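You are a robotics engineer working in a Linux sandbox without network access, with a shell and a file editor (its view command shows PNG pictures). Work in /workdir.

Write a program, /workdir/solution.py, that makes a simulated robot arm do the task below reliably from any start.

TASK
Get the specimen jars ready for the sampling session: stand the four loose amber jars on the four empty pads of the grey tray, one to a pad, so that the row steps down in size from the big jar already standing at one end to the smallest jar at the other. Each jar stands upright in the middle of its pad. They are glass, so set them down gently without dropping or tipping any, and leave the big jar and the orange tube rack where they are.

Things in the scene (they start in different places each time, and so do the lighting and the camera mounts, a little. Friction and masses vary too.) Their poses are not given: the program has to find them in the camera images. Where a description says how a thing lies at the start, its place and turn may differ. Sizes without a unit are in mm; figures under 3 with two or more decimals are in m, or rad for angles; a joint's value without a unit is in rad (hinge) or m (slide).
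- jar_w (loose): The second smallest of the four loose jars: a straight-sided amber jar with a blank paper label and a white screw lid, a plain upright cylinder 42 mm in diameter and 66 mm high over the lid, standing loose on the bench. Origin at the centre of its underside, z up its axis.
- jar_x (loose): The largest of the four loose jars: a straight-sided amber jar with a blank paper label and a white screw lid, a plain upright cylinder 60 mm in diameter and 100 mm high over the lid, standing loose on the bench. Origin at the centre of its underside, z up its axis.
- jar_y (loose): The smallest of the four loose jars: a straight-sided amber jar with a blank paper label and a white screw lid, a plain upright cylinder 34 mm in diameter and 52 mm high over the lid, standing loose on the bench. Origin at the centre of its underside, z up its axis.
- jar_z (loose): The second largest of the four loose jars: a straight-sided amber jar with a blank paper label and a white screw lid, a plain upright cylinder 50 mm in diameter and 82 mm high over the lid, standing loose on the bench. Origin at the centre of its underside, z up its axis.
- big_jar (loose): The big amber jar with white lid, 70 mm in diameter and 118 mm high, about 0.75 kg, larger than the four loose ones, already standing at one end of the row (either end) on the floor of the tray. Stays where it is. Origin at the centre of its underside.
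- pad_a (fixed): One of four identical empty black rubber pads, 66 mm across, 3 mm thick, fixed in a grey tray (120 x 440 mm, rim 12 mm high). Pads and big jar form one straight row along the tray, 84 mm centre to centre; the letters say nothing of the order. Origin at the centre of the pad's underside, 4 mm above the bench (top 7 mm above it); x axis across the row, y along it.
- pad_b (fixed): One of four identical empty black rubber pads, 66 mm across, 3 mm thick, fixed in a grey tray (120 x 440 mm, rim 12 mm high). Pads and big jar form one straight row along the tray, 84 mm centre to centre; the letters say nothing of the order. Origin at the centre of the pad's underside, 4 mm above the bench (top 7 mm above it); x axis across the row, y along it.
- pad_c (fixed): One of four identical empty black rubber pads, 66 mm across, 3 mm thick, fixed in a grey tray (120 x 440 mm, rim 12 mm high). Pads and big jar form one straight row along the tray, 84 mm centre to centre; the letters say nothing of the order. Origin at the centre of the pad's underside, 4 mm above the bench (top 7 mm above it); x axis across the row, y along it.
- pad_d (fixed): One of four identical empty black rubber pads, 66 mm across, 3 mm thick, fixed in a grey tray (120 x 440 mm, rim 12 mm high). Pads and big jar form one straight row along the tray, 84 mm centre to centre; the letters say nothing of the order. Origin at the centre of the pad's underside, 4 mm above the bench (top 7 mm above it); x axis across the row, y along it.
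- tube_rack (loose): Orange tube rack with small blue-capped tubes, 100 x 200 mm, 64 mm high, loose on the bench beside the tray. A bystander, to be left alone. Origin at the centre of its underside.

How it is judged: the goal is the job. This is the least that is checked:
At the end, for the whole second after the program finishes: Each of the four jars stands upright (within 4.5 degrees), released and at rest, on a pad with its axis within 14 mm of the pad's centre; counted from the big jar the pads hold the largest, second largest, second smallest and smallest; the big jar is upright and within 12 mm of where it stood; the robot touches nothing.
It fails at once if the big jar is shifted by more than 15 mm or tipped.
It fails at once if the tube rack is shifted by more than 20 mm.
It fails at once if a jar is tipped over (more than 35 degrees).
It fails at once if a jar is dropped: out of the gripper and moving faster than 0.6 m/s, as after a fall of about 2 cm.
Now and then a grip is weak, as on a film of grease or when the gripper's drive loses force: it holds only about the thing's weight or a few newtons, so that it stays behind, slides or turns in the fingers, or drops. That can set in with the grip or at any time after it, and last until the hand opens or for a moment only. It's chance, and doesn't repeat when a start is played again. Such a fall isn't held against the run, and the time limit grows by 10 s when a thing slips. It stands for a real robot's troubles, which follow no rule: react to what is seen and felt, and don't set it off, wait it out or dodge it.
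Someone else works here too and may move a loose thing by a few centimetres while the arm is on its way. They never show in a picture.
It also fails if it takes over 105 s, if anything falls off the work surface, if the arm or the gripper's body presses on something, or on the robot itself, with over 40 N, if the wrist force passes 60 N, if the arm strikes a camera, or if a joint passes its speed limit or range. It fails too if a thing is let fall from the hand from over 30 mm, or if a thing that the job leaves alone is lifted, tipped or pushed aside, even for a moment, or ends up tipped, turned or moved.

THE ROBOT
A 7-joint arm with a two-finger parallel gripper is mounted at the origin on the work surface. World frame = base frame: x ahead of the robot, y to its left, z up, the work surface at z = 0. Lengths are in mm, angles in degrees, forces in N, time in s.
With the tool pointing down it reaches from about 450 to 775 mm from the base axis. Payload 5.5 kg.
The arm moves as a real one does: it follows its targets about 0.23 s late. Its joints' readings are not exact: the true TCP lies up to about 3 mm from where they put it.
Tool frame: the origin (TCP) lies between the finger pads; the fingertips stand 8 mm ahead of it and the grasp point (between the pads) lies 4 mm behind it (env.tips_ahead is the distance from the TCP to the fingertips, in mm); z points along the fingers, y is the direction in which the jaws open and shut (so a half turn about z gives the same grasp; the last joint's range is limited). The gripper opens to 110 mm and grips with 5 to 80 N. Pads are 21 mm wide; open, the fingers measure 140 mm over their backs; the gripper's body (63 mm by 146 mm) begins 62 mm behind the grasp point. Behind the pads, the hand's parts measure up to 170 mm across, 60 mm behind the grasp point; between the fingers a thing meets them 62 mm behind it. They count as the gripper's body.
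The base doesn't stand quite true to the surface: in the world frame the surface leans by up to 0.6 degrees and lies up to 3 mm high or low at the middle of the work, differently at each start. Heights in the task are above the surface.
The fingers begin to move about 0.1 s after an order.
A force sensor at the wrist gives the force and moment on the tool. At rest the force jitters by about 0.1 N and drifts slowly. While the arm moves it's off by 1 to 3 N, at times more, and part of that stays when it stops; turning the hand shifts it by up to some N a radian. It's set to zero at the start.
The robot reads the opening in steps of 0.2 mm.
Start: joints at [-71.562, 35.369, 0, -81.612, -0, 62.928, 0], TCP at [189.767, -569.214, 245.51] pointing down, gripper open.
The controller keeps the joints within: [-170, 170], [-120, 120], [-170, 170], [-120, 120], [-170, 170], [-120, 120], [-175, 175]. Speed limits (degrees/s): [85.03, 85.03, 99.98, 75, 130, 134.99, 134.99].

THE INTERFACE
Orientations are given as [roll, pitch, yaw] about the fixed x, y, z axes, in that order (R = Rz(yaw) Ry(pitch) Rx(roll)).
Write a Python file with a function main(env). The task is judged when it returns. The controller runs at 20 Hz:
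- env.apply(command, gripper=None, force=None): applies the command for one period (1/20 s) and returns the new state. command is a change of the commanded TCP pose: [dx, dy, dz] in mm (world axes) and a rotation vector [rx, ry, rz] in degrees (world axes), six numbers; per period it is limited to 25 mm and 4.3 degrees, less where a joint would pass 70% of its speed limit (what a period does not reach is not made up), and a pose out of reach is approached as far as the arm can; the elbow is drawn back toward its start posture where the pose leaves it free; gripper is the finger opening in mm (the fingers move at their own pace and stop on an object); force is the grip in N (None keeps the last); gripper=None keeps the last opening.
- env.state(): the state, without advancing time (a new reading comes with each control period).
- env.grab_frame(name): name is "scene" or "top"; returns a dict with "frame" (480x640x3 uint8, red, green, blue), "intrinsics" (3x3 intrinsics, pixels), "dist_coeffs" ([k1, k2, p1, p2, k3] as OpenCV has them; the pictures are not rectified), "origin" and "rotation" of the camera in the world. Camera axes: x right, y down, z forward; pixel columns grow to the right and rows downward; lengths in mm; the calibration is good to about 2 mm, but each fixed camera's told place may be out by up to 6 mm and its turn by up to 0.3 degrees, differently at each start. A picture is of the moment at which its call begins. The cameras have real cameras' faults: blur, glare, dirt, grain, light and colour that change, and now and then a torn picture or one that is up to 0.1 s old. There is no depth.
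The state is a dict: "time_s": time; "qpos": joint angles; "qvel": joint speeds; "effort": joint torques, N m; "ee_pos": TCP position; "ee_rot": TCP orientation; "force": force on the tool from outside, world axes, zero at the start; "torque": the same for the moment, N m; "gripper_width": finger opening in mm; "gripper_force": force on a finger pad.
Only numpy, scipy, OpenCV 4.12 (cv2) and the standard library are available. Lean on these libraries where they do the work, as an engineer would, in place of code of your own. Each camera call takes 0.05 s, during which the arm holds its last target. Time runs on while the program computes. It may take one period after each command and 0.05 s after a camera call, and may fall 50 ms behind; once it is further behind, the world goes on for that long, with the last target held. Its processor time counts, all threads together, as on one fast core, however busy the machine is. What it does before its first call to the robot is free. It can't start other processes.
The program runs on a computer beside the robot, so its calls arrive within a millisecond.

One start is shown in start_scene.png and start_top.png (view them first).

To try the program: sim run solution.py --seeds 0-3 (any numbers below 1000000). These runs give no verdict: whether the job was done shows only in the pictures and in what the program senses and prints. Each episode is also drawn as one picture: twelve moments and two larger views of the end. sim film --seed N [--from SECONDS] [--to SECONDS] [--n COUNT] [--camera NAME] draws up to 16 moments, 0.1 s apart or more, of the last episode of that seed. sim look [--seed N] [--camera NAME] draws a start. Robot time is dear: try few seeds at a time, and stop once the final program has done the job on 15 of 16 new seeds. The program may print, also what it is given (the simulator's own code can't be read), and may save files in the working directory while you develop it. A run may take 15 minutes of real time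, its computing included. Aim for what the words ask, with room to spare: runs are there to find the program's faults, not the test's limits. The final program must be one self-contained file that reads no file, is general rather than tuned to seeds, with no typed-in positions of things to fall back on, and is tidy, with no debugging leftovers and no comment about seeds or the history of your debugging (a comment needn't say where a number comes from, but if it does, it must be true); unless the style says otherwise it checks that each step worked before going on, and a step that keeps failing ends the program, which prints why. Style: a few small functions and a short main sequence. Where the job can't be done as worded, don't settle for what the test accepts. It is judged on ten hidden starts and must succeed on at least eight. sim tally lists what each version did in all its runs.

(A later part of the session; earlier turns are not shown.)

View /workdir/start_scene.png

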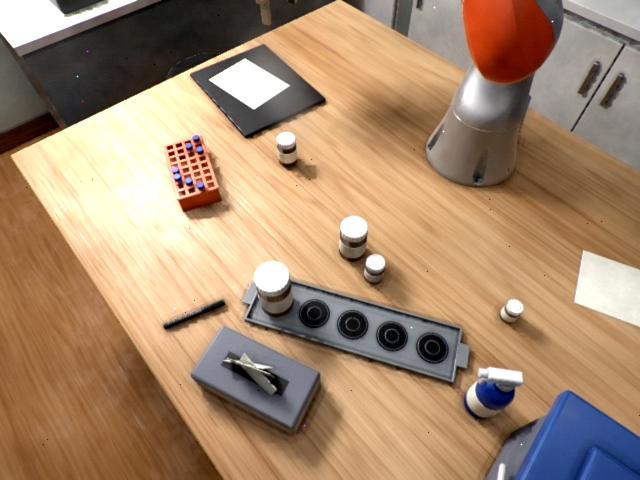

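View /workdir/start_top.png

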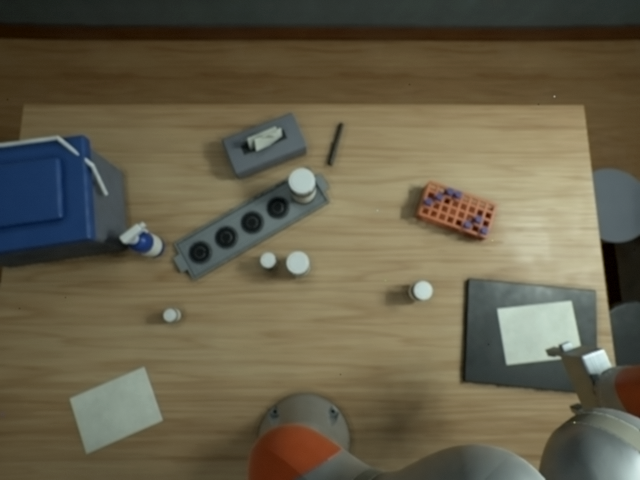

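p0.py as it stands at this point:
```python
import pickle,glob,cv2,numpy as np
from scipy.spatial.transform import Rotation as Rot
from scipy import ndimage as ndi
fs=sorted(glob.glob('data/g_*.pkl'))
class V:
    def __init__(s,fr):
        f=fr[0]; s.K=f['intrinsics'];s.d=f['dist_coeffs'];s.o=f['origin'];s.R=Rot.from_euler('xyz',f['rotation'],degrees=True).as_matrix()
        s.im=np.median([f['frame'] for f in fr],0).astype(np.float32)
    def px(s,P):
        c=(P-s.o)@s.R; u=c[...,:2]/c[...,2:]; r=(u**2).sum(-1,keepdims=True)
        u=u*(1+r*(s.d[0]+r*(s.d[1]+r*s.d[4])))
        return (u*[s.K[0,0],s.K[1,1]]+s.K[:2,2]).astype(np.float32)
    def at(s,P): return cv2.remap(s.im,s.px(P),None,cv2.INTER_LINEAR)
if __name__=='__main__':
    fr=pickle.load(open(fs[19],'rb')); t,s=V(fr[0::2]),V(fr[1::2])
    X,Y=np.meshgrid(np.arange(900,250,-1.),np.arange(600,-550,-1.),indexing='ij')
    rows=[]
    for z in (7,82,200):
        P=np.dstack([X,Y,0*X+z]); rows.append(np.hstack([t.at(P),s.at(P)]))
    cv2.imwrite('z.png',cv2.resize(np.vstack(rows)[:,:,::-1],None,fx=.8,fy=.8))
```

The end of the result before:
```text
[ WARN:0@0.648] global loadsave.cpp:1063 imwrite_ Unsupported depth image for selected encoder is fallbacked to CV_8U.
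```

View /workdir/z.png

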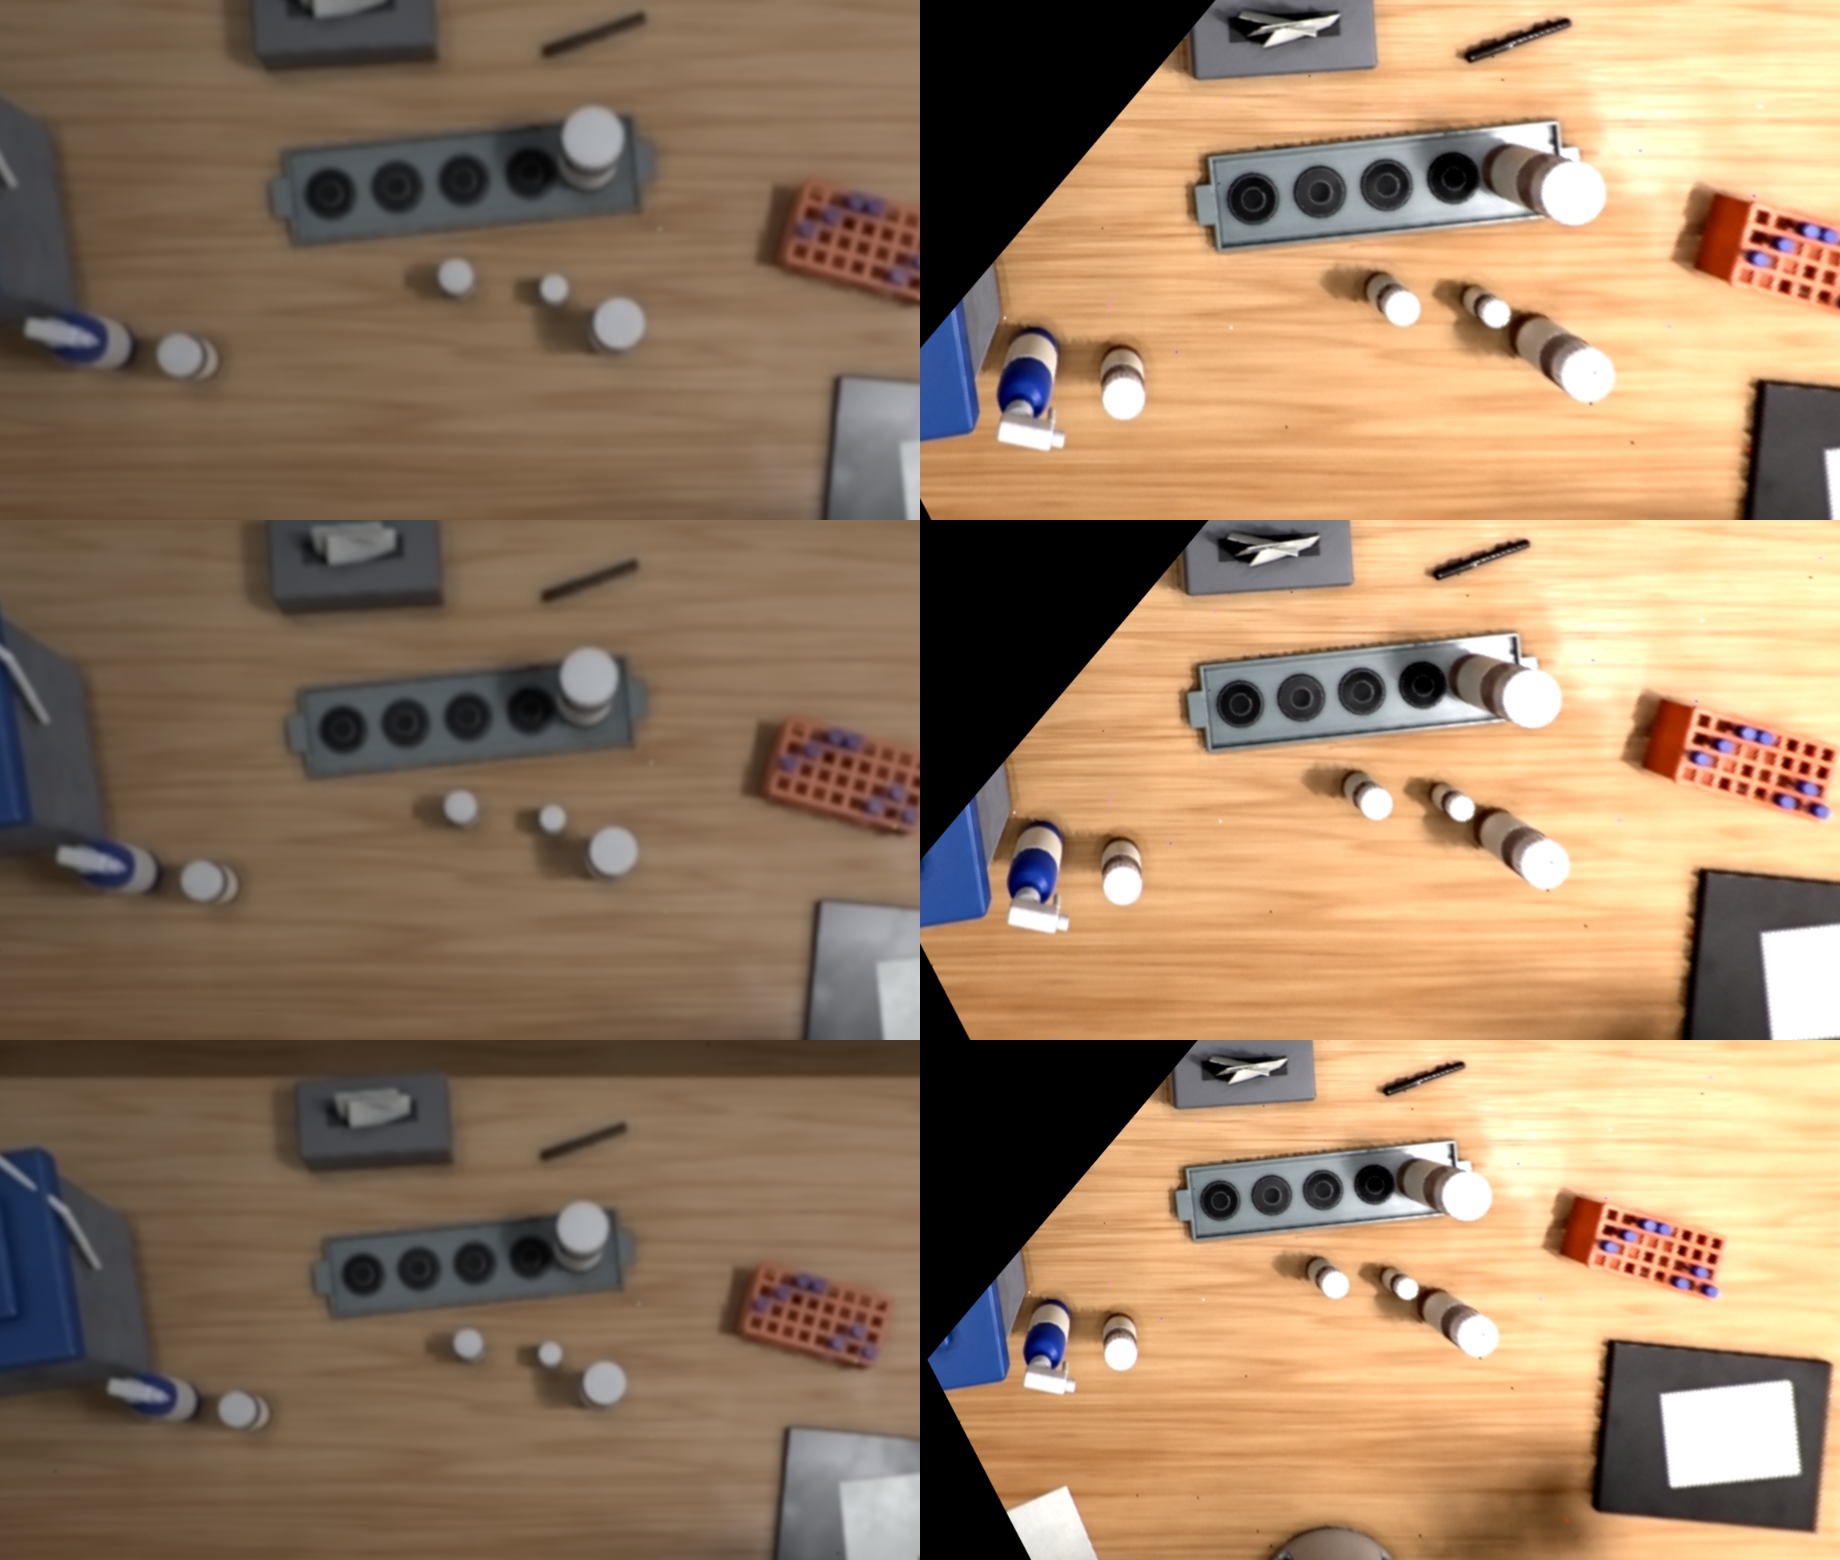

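```bash
cd /workdir; cat > p1.py <<'E'
from p0 import *
import time
J=[(35,118),(30,100),(25,82),(21,66),(17,52)]
def ring(r,z,a): return np.c_[r*np.cos(a),r*np.sin(a),z+0*a]
A=np.linspace(0,2*np.pi,32,endpoint=False)
def grid(c,hx,hy,st):
    X,Y=np.meshgrid(np.arange(-hx,hx+.01,st)+c[0],np.arange(-hy,hy+.01,st)+c[1],indexing='ij'); return np.c_[X.ravel(),Y.ravel(),0*X.ravel()]
def score(v,G,b,d):
    im=np.log(cv2.GaussianBlur(v.im[...,2],(0,0),.7)+20)
    f=lambda p:cv2.remap(im,v.px(G[:,None]+p),None,cv2.INTER_LINEAR,borderMode=cv2.BORDER_REPLICATE)
    return np.tanh((f(b)-f(d))/.3).mean(1)
def fit(v,c,b,d,h=12):
    for hh,st in((h,1.5),(1.5,.3)):
        G=grid(c,hh,hh,st); s=score(v,G,b,d); c=G[s.argmax()]
    return c,s.max()
out=[]
for k in (3,7,14,19,23):
    fr=pickle.load(open(fs[k],'rb')); t,s=V(fr[0::2]),V(fr[1::2])
    row=[]
    for r,h in J:
        G=grid((540,0),200,380,4); b,d=ring(r-3,h,A),ring(r+3,h,A)
        c=G[score(t,G,b,d).argmax()]
        c,sc=fit(t,c,b,d)
        ph=np.arctan2(*(s.o-c)[1::-1]); a=ph+np.pi+np.linspace(-1.7,1.7,24)
        c2,sc2=fit(s,c,ring(r-2,h,a),ring(r+2,h,a),15)
        print(k,r,c[:2].round(1),round(sc,2),(c2-c)[:2].round(1),round(sc2,2))
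        zz=np.linspace(1.2,-.2,280)*h
        P=np.array([c2+ring(r,z,ph+np.linspace(-1.6,1.6,200)) for z in zz]); im=s.at(P).astype(np.uint8)
        for y in range(40,241,20): im[y,:25]=(255,0,0)
        row.append(im)
    out.append(np.hstack(row))
cv2.imwrite('z.png',np.vstack(out)[:,:,::-1])
E
python3 p1.py
```

View /workdir/z.png

```text
3 35 [ 639.1 -142.5] 0.82 [ 4.5 -2.4] 0.85
3 30 [ 490.2 -102.8] 0.78 [ 4.5 -0.3] 0.86
3 25 [393.8 188.3] 0.82 [ 0.6 -1.8] 0.85
3 21 [465.5 225.2] 0.73 [ 0.3 -1.2] 0.93
3 17 [ 530.2 -186.8] 0.85 [ 7.5 -0.9] 0.8
7 35 [617.5 -91.4] 0.87 [-4.2  1.2] 0.89
7 30 [498.8  -7.1] 0.87 [-2.7  3.9] 0.91
7 25 [479.1 115.7] 0.84 [-2.4  4.2] 0.91
7 21 [426.2 -41.2] 0.94 [-2.1  3.9] 0.88
7 17 [ 452.  -319.1] 0.81 [-1.8  5.1] 0.78
14 35 [612.  -91.7] 0.86 [0.  0.3] 0.85
14 30 [ 522.5 -272.6] 0.85 [3. 6.] 0.82
14 25 [384.9 278.8] 0.85 [ 3.3 -1.2] 0.89
14 21 [477.6 -18.8] 0.83 [3.3 2.1] 0.86
14 17 [445.9  68.6] 0.83 [3.9 1.2] 0.88
19 35 [ 692.9 -133.5] 0.89 [-7.8 -7.2] 0.75
19 30 [ 484.6 -164.6] 0.86 [-5.7 -3.6] 0.68
19 25 [449.5 348.3] 0.85 [-5.4 -1.2] 0.88
19 21 [544.3  25.9] 0.85 [-5.1 -3. ] 0.83
19 17 [531.7 -91.4] 0.87 [-5.4 -3.3] 0.97
23 35 [ 647.4 -206.2] 0.72 [-6.3  2.1] 0.93
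23 30 [524.6 178.5] 0.84 [-3.3  7.2] 0.93
23 25 [406.2 122.8] 0.85 [-2.7  6.3] 0.88
23 21 [508.9 -61.8] 0.83 [-3.3  6.9] 0.88
23 17 [ 399.1 -204.3] 0.83 [-2.7  6.6] 0.83
```

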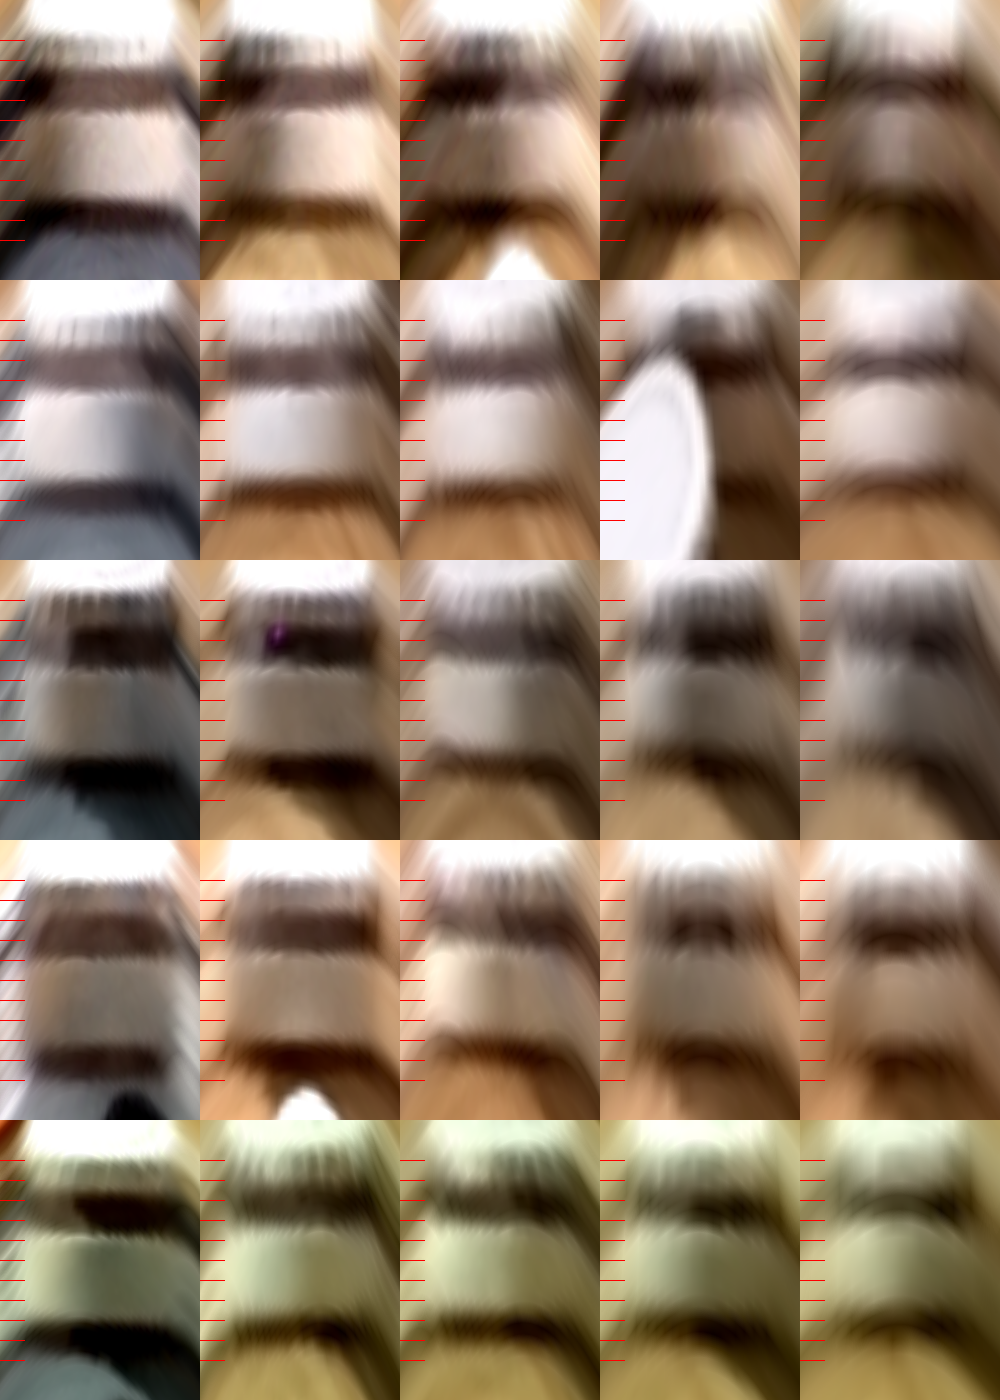

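```bash
cd /workdir; cat > solution.py <<'E'
"""Stand four loose jars on the tray's pads, stepping down in size from the big jar.

Each round: park the arm, survey the bench with both cameras, take the largest jar
that is not yet in the middle of its pad, carry it there low and set it down by feel.
Lengths are in mm, angles in degrees, forces in N. A pose is (x, y, z, yaw) of the
TCP with the fingers pointing down.
"""
from collections import namedtuple
from itertools import combinations

import cv2
import numpy as np
from scipy.ndimage import maximum_filter
from scipy.spatial.transform import Rotation

Jar = namedtuple("Jar", "name radius height")
BIG = Jar("big jar", 35, 118)
LOOSE = [Jar("60 mm jar", 30, 100), Jar("50 mm jar", 25, 82),
         Jar("42 mm jar", 21, 66), Jar("34 mm jar", 17, 52)]
PAD_RADIUS, PAD_TOP, PITCH = 33, 7, 84
TRAY_FLOOR, TRAY_HALF_WIDTH = 4, 60
RACK_HEIGHT, BOTTLE_HEIGHT = 64, 205

PERIOD = 0.05
REACH = (415, 790)                    # band of the bench that is searched for jars
PARK = (385, -460, 240, 130)          # the arm hides nothing from either camera here
TRAVEL_Z = 220
GRIP_DEPTH, GRIP_FORCE = 20, 30       # fingertips below the lid; squeeze
CARRY_LIFTS = (30, 80, 140)           # the lowest with a free path is used
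SEEN = 0.4                            # least edge score that counts as a sighting
CENTRED = 5                           # a jar further off its pad's centre is set again
TRIES = 4

CIRCLE = np.linspace(0, 360, 24, endpoint=False)
cv2.setNumThreads(1)


class Retry(Exception):
    """A step went wrong in a way that a fresh look and another try may mend."""


class GiveUp(Exception):
    """The job cannot go on."""


def unit(angle):
    angle = np.radians(angle)
    return np.stack([np.cos(angle), np.sin(angle)], -1)


def bearing(v):
    return np.degrees(np.arctan2(v[1], v[0]))


def length(v):
    return np.linalg.norm(v, axis=-1)


def grid(centre, half, step):
    """Points of a grid on the bench, as an array (rows, columns, 2)."""
    axes = [c + np.arange(-h, h + step / 2, step) for c, h in zip(centre, np.broadcast_to(half, 2))]
    return np.dstack(np.meshgrid(*axes, indexing="ij"))


def at_height(xy, z):
    return np.concatenate([xy, np.full(xy.shape[:-1] + (1,), z)], -1).astype(np.float32)


CELL = 3
BENCH = grid((550, 0), (270, 540), CELL)


# ---------------------------------------------------------------- seeing

class View:
    """The median of three pictures from one camera, looked up by world position."""

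    def __init__(self, env, name, shift=(0, 0)):
        shots = [env.grab_frame(name) for _ in range(3)]
        a, b, c = (shot["frame"] for shot in shots)
        median = np.maximum(np.minimum(a, b), np.minimum(np.maximum(a, b), c))
        self.colour = cv2.log(cv2.GaussianBlur(median.astype(np.float32), (0, 0), 0.7) + 20)
        self.blue = self.colour[..., 2].copy()      # white stands out from wood best in blue
        self.lens = shots[0]["intrinsics"].tolist(), shots[0]["dist_coeffs"].tolist()
        self.origin = (shots[0]["origin"] + (*shift, 0)).astype(np.float32)
        self.axes = Rotation.from_euler("xyz", shots[0]["rotation"], degrees=True).as_matrix().astype(np.float32)
        self.oblique = name == "scene"

    def sample(self, image, points):
        ((fx, _, cx), (_, fy, cy), _), (k1, k2, p1, p2, k3) = self.lens
        ray = (points - self.origin) @ self.axes
        x, y = ray[..., 0] / ray[..., 2], ray[..., 1] / ray[..., 2]
        r2 = x * x + y * y
        gain = 1 + r2 * (k1 + r2 * (k2 + r2 * k3)) + 2 * (p1 * y + p2 * x)
        return cv2.remap(image, fx * (x * gain + p2 * r2) + cx, fy * (y * gain + p1 * r2) + cy,
                         cv2.INTER_LINEAR, borderMode=cv2.BORDER_REPLICATE)

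    def score(self, places, edges):
        """How well, from -1 to 1, pairs of (bright, dark) points fit at each place."""
        bright, dark = (self.sample(self.blue, at_height(places, 0)[:, None] + side) for side in edges)
        return np.tanh((bright - dark) / 0.4).mean(1)

    def disc_peaks(self, radius, z, sign, count):
        """The places most like a bright (sign 1) or dark (sign -1) disc at height z."""
        r = length(grid((0, 0), 45, CELL)) - radius
        inner, outer = np.exp(-((r + 3) / 2.5) ** 2), np.exp(-((r - 3) / 2.5) ** 2)
        flat = self.sample(self.blue, at_height(BENCH, z))
        fit = cv2.filter2D(flat, -1, sign * (inner / inner.sum() - outer / outer.sum()))
        peak = (fit == maximum_filter(fit, 9)) & (abs(length(BENCH) - np.mean(REACH)) < np.ptp(REACH) / 2 + 30)
        return BENCH[peak][np.argsort(-fit[peak])[:count]]


def ring(radius, z, angles=CIRCLE):
    return at_height(radius * unit(angles), z)


def jar_edges(view, jar, xy, base):
    """Point pairs across the lid's outline and, seen from the side, the amber bands."""
    r, h = jar.radius, jar.height
    if not view.oblique:
        return ring(r - 3, base + h), ring(r + 3, base + h)
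    facing = bearing(view.origin[:2] - xy)
    back, front = facing + np.linspace(80, 280, 14), facing + np.linspace(-60, 60, 8)
    pairs = [(ring(r - 2.5, base + h, back), ring(r + 2.5, base + h, back))]
    for level, up in ((0.85, 4), (0.63, -4), (0.16, 4)):
        pairs.append((ring(r, base + level * h + up, front), ring(r, base + level * h - up, front)))
    return [np.vstack(side) for side in zip(*pairs)]


def best_fit(score, start, reach, steps=(2, 0.5)):
    """Coarse-to-fine search for the best scoring place near start."""
    for step in steps:
        places = grid(start, reach, step).reshape(-1, 2)
        scores = score(places)
        start, reach = places[scores.argmax()], step
    return start, scores.max()


def fit_jar(views, jar, near, base, reach=6):
    edges = [jar_edges(view, jar, near, base) for view in views]
    return best_fit(lambda p: np.mean([v.score(p, e) for v, e in zip(views, edges)], 0), near, reach)


def find_pads(top, scene):
    """The pad centres, counted from the big jar, and the shifts that make the cameras agree."""
    edges = ring(PAD_RADIUS + 3, PAD_TOP), ring(PAD_RADIUS - 3, PAD_TOP)

    def fit_row(view, row, reach):
        return best_fit(lambda p: sum(view.score(p + pad, edges) for pad in row) / 4, (0, 0), reach)

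    rows = [np.linspace(a, b, 4) for a, b in combinations(top.disc_peaks(PAD_RADIUS, PAD_TOP, -1, 10), 2)
            if abs(length(a - b) - 3 * PITCH) < 10]
    if not rows:
        raise Retry("no row of four pads in view")
    row = max(rows, key=lambda row: fit_row(top, row, 4)[1])
    row = np.array([best_fit(lambda p: top.score(p, edges), pad, 6)[0] for pad in row])
    along = np.arange(4) @ (row - row.mean(0))
    row = row.mean(0) + np.outer(np.arange(4) - 1.5, PITCH * along / length(along))
    gap, quality = fit_row(scene, row, 20)
    if quality < SEEN:
        raise Retry("the cameras disagree about the pads")
    row = max(row, row[::-1], key=lambda row: fit_jar([top], BIG, 2 * row[0] - row[1], TRAY_FLOOR)[1])
    return row + gap / 2, {"top": gap / 2, "scene": -gap / 2}


def find_clutter(top, scene):
    """The orange rack and the tall blue things, as obstacle rows (x, y, radius, top)."""
    def tinted(view, z, more, less, margin):
        flat = view.sample(view.colour, at_height(BENCH[::2, ::2], z))
        tint = flat[..., more] - flat[..., less]
        return np.uint8(tint > np.median(tint) + margin)

    rack = cv2.morphologyEx(tinted(top, 45, 0, 1, 0.25), cv2.MORPH_CLOSE, np.ones((5, 5)))
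    blue = tinted(top, 115, 2, 0, 0.8) & tinted(scene, 115, 2, 0, 0.8)
    rows = []
    for mask, least, radius, height in ((rack, 150, 6, RACK_HEIGHT), (blue, 8, 25, BOTTLE_HEIGHT)):
        for outline in cv2.findContours(mask, cv2.RETR_EXTERNAL, cv2.CHAIN_APPROX_NONE)[0]:
            if cv2.contourArea(outline) >= least:
                rows += [(*BENCH[2 * i, 2 * j], radius, height) for j, i in outline[::3, 0]]
    return rows


class Bench:
    """Where things stand, as the cameras see it."""

    def __init__(self, env):
        self.env = env
        self.pads, self.shift = find_pads(View(env, "top"), View(env, "scene"))
        self.row_bearing = bearing(self.pads[-1] - self.pads[0])
        self.jars, self.clutter = {}, []

    def view(self, name):
        return View(self.env, name, self.shift[name])

    def over_tray(self, xy, margin=0):
        rel = xy - self.pads[1]
        return ((abs(rel @ unit(self.row_bearing + 90)) < TRAY_HALF_WIDTH + margin)
                & (abs(rel @ unit(self.row_bearing)) < 220 + margin))

    def base(self, xy):
        return PAD_TOP if self.over_tray(xy) else 0

    def survey(self):
        views = self.view("top"), self.view("scene")
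        self.clutter = find_clutter(*views)
        self.jars = {}
        for jar in [BIG] + LOOSE:
            fits = [fit_jar(views, jar, xy, TRAY_FLOOR if jar is BIG else self.base(xy))
                    for xy in views[0].disc_peaks(jar.radius, jar.height, 1, 8)
                    if all(length(xy - there) > other.radius + 10 for other, there in self.jars.items())]
            xy, quality = max(fits, key=lambda fit: fit[1], default=(None, 0))
            if quality < SEEN:
                raise Retry(f"the {jar.name} is not seen standing upright")
            self.jars[jar] = xy

    def obstacles(self, but):
        return np.array(self.clutter + [(*xy, jar.radius, self.base(xy) + jar.height)
                                        for jar, xy in self.jars.items() if jar is not but])
E
cat > off.py <<'E'
import pickle,glob,sys,time,cv2,numpy as np
import solution as S
fs=sorted(glob.glob('data/g_*.pkl'))
class E:
    def __init__(s,fr): s.f={'top':fr[0::2],'scene':fr[1::2]}; s.i=0
    def grab_frame(s,n): s.i+=1; return s.f[n][s.i%5]
ims=[]
for k,f in enumerate(fs):
    e=E(pickle.load(open(f,'rb')))
    t=time.process_time(); b=S.Bench(e); t1=time.process_time(); b.survey(); t2=time.process_time()
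    vs=b.view('top'),b.view('scene'); o=''
    for j,xy in b.jars.items():
        z=4 if j is S.BIG else 0
        (p,q),(p2,q2)=[S.fit_jar([v],j,xy,z) for v in vs]
        alt=max(S.fit_jar(vs,j2,xy,z,14)[1] for j2 in b.jars if j2 is not j)
        o+=' | r%3d %.2f %.2f alt%.2f %4.1f %4.1f'%(np.hypot(*xy),q,q2,alt,*(p2-p))
    print(k,'%.2f %.2f'%(t1-t,t2-t1),b.shift['top']*2,(b.jars[S.BIG]-2*b.pads[0]+b.pads[1]).round(1),o)
    im=np.clip(np.exp(vs[0].sample(vs[0].colour,S.at_height(S.BENCH,45)))-20,0,255).astype(np.uint8).copy()
    px=lambda p:(int((p[1]+540)/3),int((p[0]-280)/3))
    for x,y,r,h in b.obstacles(None): cv2.circle(im,px((x,y)),int(r/3),(0,255,0) if h!=205 else (255,0,255))
    for p in b.pads: cv2.circle(im,px(p),11,(255,255,0))
    ims.append(im[::-1,::-1,::-1])
cv2.imwrite('z.png',cv2.resize(np.vstack([np.hstack(ims[i:i+4]) for i in range(0,24,4)]),None,fx=1.3,fy=1.3))
E
OMP_NUM_THREADS=1 python3 off.py
```

View /workdir/z.png

```text
0 0.02 0.06 [10.5 -3.5] [-0.4 -4.1]  | r644 0.70 0.83 alt0.47 -1.0 -2.0 | r504 0.64 0.74 alt0.52 -3.0 -3.5 | r476 0.61 0.79 alt0.54 -2.5 -2.0 | r488 0.61 0.82 alt0.58 -2.0 -2.0 | r470 0.62 0.83 alt0.27 -2.5 -2.0
1 0.02 0.06 [-11.   -2.5] [-0.5 -2.5]  | r678 0.74 0.80 alt0.45  0.5 -2.0 | r506 0.70 0.79 alt0.48 -2.0 -1.5 | r551 0.60 0.68 alt0.39 -4.0 -2.5 | r544 0.43 0.72 alt0.40 -2.0 -2.0 | r436 0.69 0.72 alt0.29 -1.5 -2.0
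2 0.02 0.06 [-6.  10.5] [-2.3 -4.3]  | r698 0.75 0.87 alt0.49 -1.0 -5.0 | r475 0.74 0.90 alt0.56  2.5 -1.5 | r437 0.71 0.87 alt0.52 -0.5 -7.0 | r541 0.68 0.77 alt0.53 -1.5 -6.0 | r559 0.70 0.81 alt0.32  0.0 -2.5
3 0.02 0.06 [3.5 1. ] [ 0.2 -1. ]  | r657 0.72 0.85 alt0.46  3.0 -2.5 | r502 0.66 0.84 alt0.48  0.0 -2.5 | r434 0.70 0.83 alt0.48 -3.5 -3.5 | r514 0.62 0.83 alt0.49 -4.0 -3.5 | r566 0.75 0.81 alt0.37  2.5 -3.0
4 0.02 0.06 [2.5 1. ] [-1.4 -1. ]  | r609 0.74 0.74 alt0.44 -3.0  1.5 | r476 0.59 0.76 alt0.49 -3.0 -3.5 | r439 0.78 0.78 alt0.50 -7.0 -1.0 | r418 0.76 0.51 alt0.36 -7.5 -7.5 | r461 0.78 0.80 alt0.44 -5.0 -1.0
5 0.02 0.06 [3.5 7.5] [-2.  -0.5]  | r641 0.73 0.88 alt0.48 -1.0 -2.0 | r444 0.67 0.85 alt0.49 -0.5 -2.5 | r456 0.65 0.88 alt0.57 -0.5 -1.0 | r460 0.70 0.86 alt0.60  1.0 -1.0 | r468 0.69 0.78 alt0.35 -1.0 -2.5
6 0.02 0.06 [7.5 4. ] [-1.  -1.9]  | r700 0.70 0.94 alt0.52  0.0 -4.0 | r547 0.75 0.93 alt0.51 -3.5 -3.5 | r459 0.64 0.70 alt0.53 -3.0 -3.5 | r588 0.65 0.68 alt0.52 -2.0 -2.5 | r453 0.69 0.68 alt0.32 -3.5 -2.0
7 0.02 0.06 [-1.5  3. ] [-1.8 -2. ]  | r621 0.77 0.78 alt0.44 -0.5 -1.5 | r497 0.77 0.84 alt0.49 -1.5 -0.5 | r491 0.73 0.82 alt0.55 -1.5 -0.5 | r424 0.87 0.69 alt0.55 -3.0 -1.0 | r551 0.69 0.81 alt0.32 -1.0  0.5
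8 0.02 0.06 [7.  4.5] [-1. -2.]  | r636 0.76 0.80 alt0.46 -1.0 -2.0 | r568 0.70 0.77 alt0.50 -1.5 -2.0 | r440 0.50 0.55 alt0.48 -2.5 -3.0 | r585 0.54 0.72 alt0.50 -2.5 -3.5 | r436 0.64 0.39 alt0.26 -4.0 -4.0
9 0.02 0.06 [-6.  5.] [ -8.  -12.9]  | r669 0.63 0.75 alt0.39 -1.0 -2.0 | r438 0.44 0.81 alt0.41 -4.0 -3.5 | r479 0.54 0.81 alt0.49 -2.5 -2.5 | r517 0.64 0.80 alt0.49 -1.5 -3.0 | r444 0.57 0.78 alt0.33 -2.5 -3.5
10 0.02 0.06 [4.  6.5] [-0.1 -0.9]  | r673 0.77 0.94 alt0.50  0.0 -3.0 | r492 0.71 0.80 alt0.51 -4.0 -1.5 | r421 0.69 0.83 alt0.51 -5.0 -3.0 | r433 0.72 0.84 alt0.58 -3.0 -2.0 | r568 0.71 0.83 alt0.34 -2.0 -2.0
11 0.02 0.06 [7.  1.5] [-1.2 -0.3]  | r634 0.60 0.77 alt0.51 -1.0 -3.0 | r540 0.60 0.91 alt0.49 -0.5 -1.0 | r484 0.34 0.73 alt0.43 -0.5 -2.5 | r581 0.37 0.68 alt0.44 -1.5 -3.5 | r526 0.44 0.74 alt0.23 -1.0 -2.0
12 0.02 0.06 [ 3. -1.] [-1.9 -0.4]  | r562 0.79 0.76 alt0.50 -1.5 -2.0 | r435 0.77 0.59 alt0.40  0.0 -1.5 | r431 0.79 0.81 alt0.58 -0.5 -1.5 | r496 0.75 0.85 alt0.56  1.0 -0.5 | r438 0.76 0.78 alt0.41 -0.5 -0.5
13 0.02 0.06 [-5.5 -1. ] [-1.2 -1.4]  | r691 0.69 0.66 alt0.40 -1.5 -1.5 | r427 0.69 0.80 alt0.49 -1.5 -2.0 | r475 0.72 0.83 alt0.55 -1.5 -0.5 | r539 0.71 0.76 alt0.53 -2.0 -1.5 | r454 0.70 0.70 alt0.28 -2.5 -1.0
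14 0.02 0.06 [2.5 0. ] [-1.1  0.3]  | r618 0.76 0.76 alt0.49 -1.5  1.0 | r588 0.75 0.79 alt0.55 -1.0  4.0 | r475 0.74 0.80 alt0.50 -1.0 -1.5 | r477 0.72 0.81 alt0.59 -1.5  1.0 | r451 0.73 0.74 alt0.36 -1.0  0.0
15 0.02 0.06 [4.5 2. ] [-1.6 -2.3]  | r647 0.74 0.80 alt0.44 -1.5 -3.0 | r500 0.72 0.81 alt0.49  0.0 -2.5 | r431 0.76 0.85 alt0.58 -0.5 -1.0 | r501 0.68 0.89 alt0.57  0.0  0.0 | r479 0.71 0.75 alt0.37 -0.5 -2.0
16 0.02 0.06 [ 6.  13.5] [-0.8 -3. ]  | r714 0.76 0.64 alt0.40  0.5 -2.5 | r468 0.76 0.72 alt0.49 -0.5 -3.5 | r481 0.77 0.73 alt0.54 -1.0 -2.0 | r566 0.81 0.65 alt0.53 -1.5 -1.0 | r554 0.74 0.61 alt0.32 -0.5 -3.5
17 0.02 0.06 [12.5 -4. ] [-0.9 -1.1]  | r691 0.67 0.83 alt0.42  1.5 -2.0 | r463 0.67 0.62 alt0.44 -2.5 -1.5 | r439 0.64 0.59 alt0.46 -4.0 -2.0 | r542 0.57 0.83 alt0.47 -0.5 -1.0 | r557 0.64 0.44 alt0.27 -3.0 -2.0
18 0.02 0.06 [2.5 3. ] [4.4 5.9]  | r602 0.64 0.84 alt0.35 -1.0 -3.0 | r521 0.62 0.79 alt0.39 -1.5 -1.5 | r459 0.62 0.68 alt0.49 -1.5  0.0 | r440 0.53 0.76 alt0.46  0.5  0.0 | r529 0.75 0.78 alt0.33 -1.0 -0.5
19 0.02 0.06 [-5.5 -2. ] [-0.2 11.9]  | r702 0.79 0.70 alt0.47  0.0 -2.0 | r509 0.75 0.76 alt0.50 -0.5 -1.0 | r566 0.74 0.82 alt0.50 -1.5  1.0 | r541 0.75 0.77 alt0.55 -1.0 -1.5 | r536 0.78 0.87 alt0.39 -0.5 -1.0
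20 0.02 0.06 [2. 0.] [-0.3  0.4]  | r632 0.76 0.87 alt0.45  0.5 -0.5 | r471 0.68 0.78 alt0.52 -3.0  0.5 | r467 0.66 0.86 alt0.56 -0.5  1.0 | r469 0.72 0.90 alt0.59  1.0  2.0 | r440 0.66 0.79 alt0.36 -1.5  0.0
21 0.02 0.06 [-6. -6.] [-0.7 -0.5]  | r701 0.68 0.66 alt0.40 -1.0 -1.5 | r562 0.74 0.84 alt0.51 -1.5 -3.5 | r458 0.64 0.76 alt0.52 -2.0 -2.0 | r429 0.71 0.77 alt0.55 -2.5 -3.5 | r540 0.65 0.66 alt0.26 -2.0 -1.0
22 0.02 0.06 [-2.   9.5] [-0.4 -2.4]  | r619 0.68 0.77 alt0.47 -0.5 -2.0 | r422 0.64 0.84 alt0.50 -1.5 -3.5 | r487 0.68 0.81 alt0.53 -1.0 -3.0 | r455 0.70 0.85 alt0.57 -1.0 -2.5 | r534 0.66 0.78 alt0.28 -0.5 -2.0
23 0.02 0.06 [-3.  9.] [-2. -2.]  | r675 0.60 0.93 alt0.48 -2.0 -4.0 | r552 0.74 0.89 alt0.54 -1.5 -2.0 | r422 0.74 0.89 alt0.57 -1.0 -3.0 | r509 0.72 0.88 alt0.59 -2.0 -2.5 | r445 0.72 0.85 alt0.35 -1.0 -4.0
```

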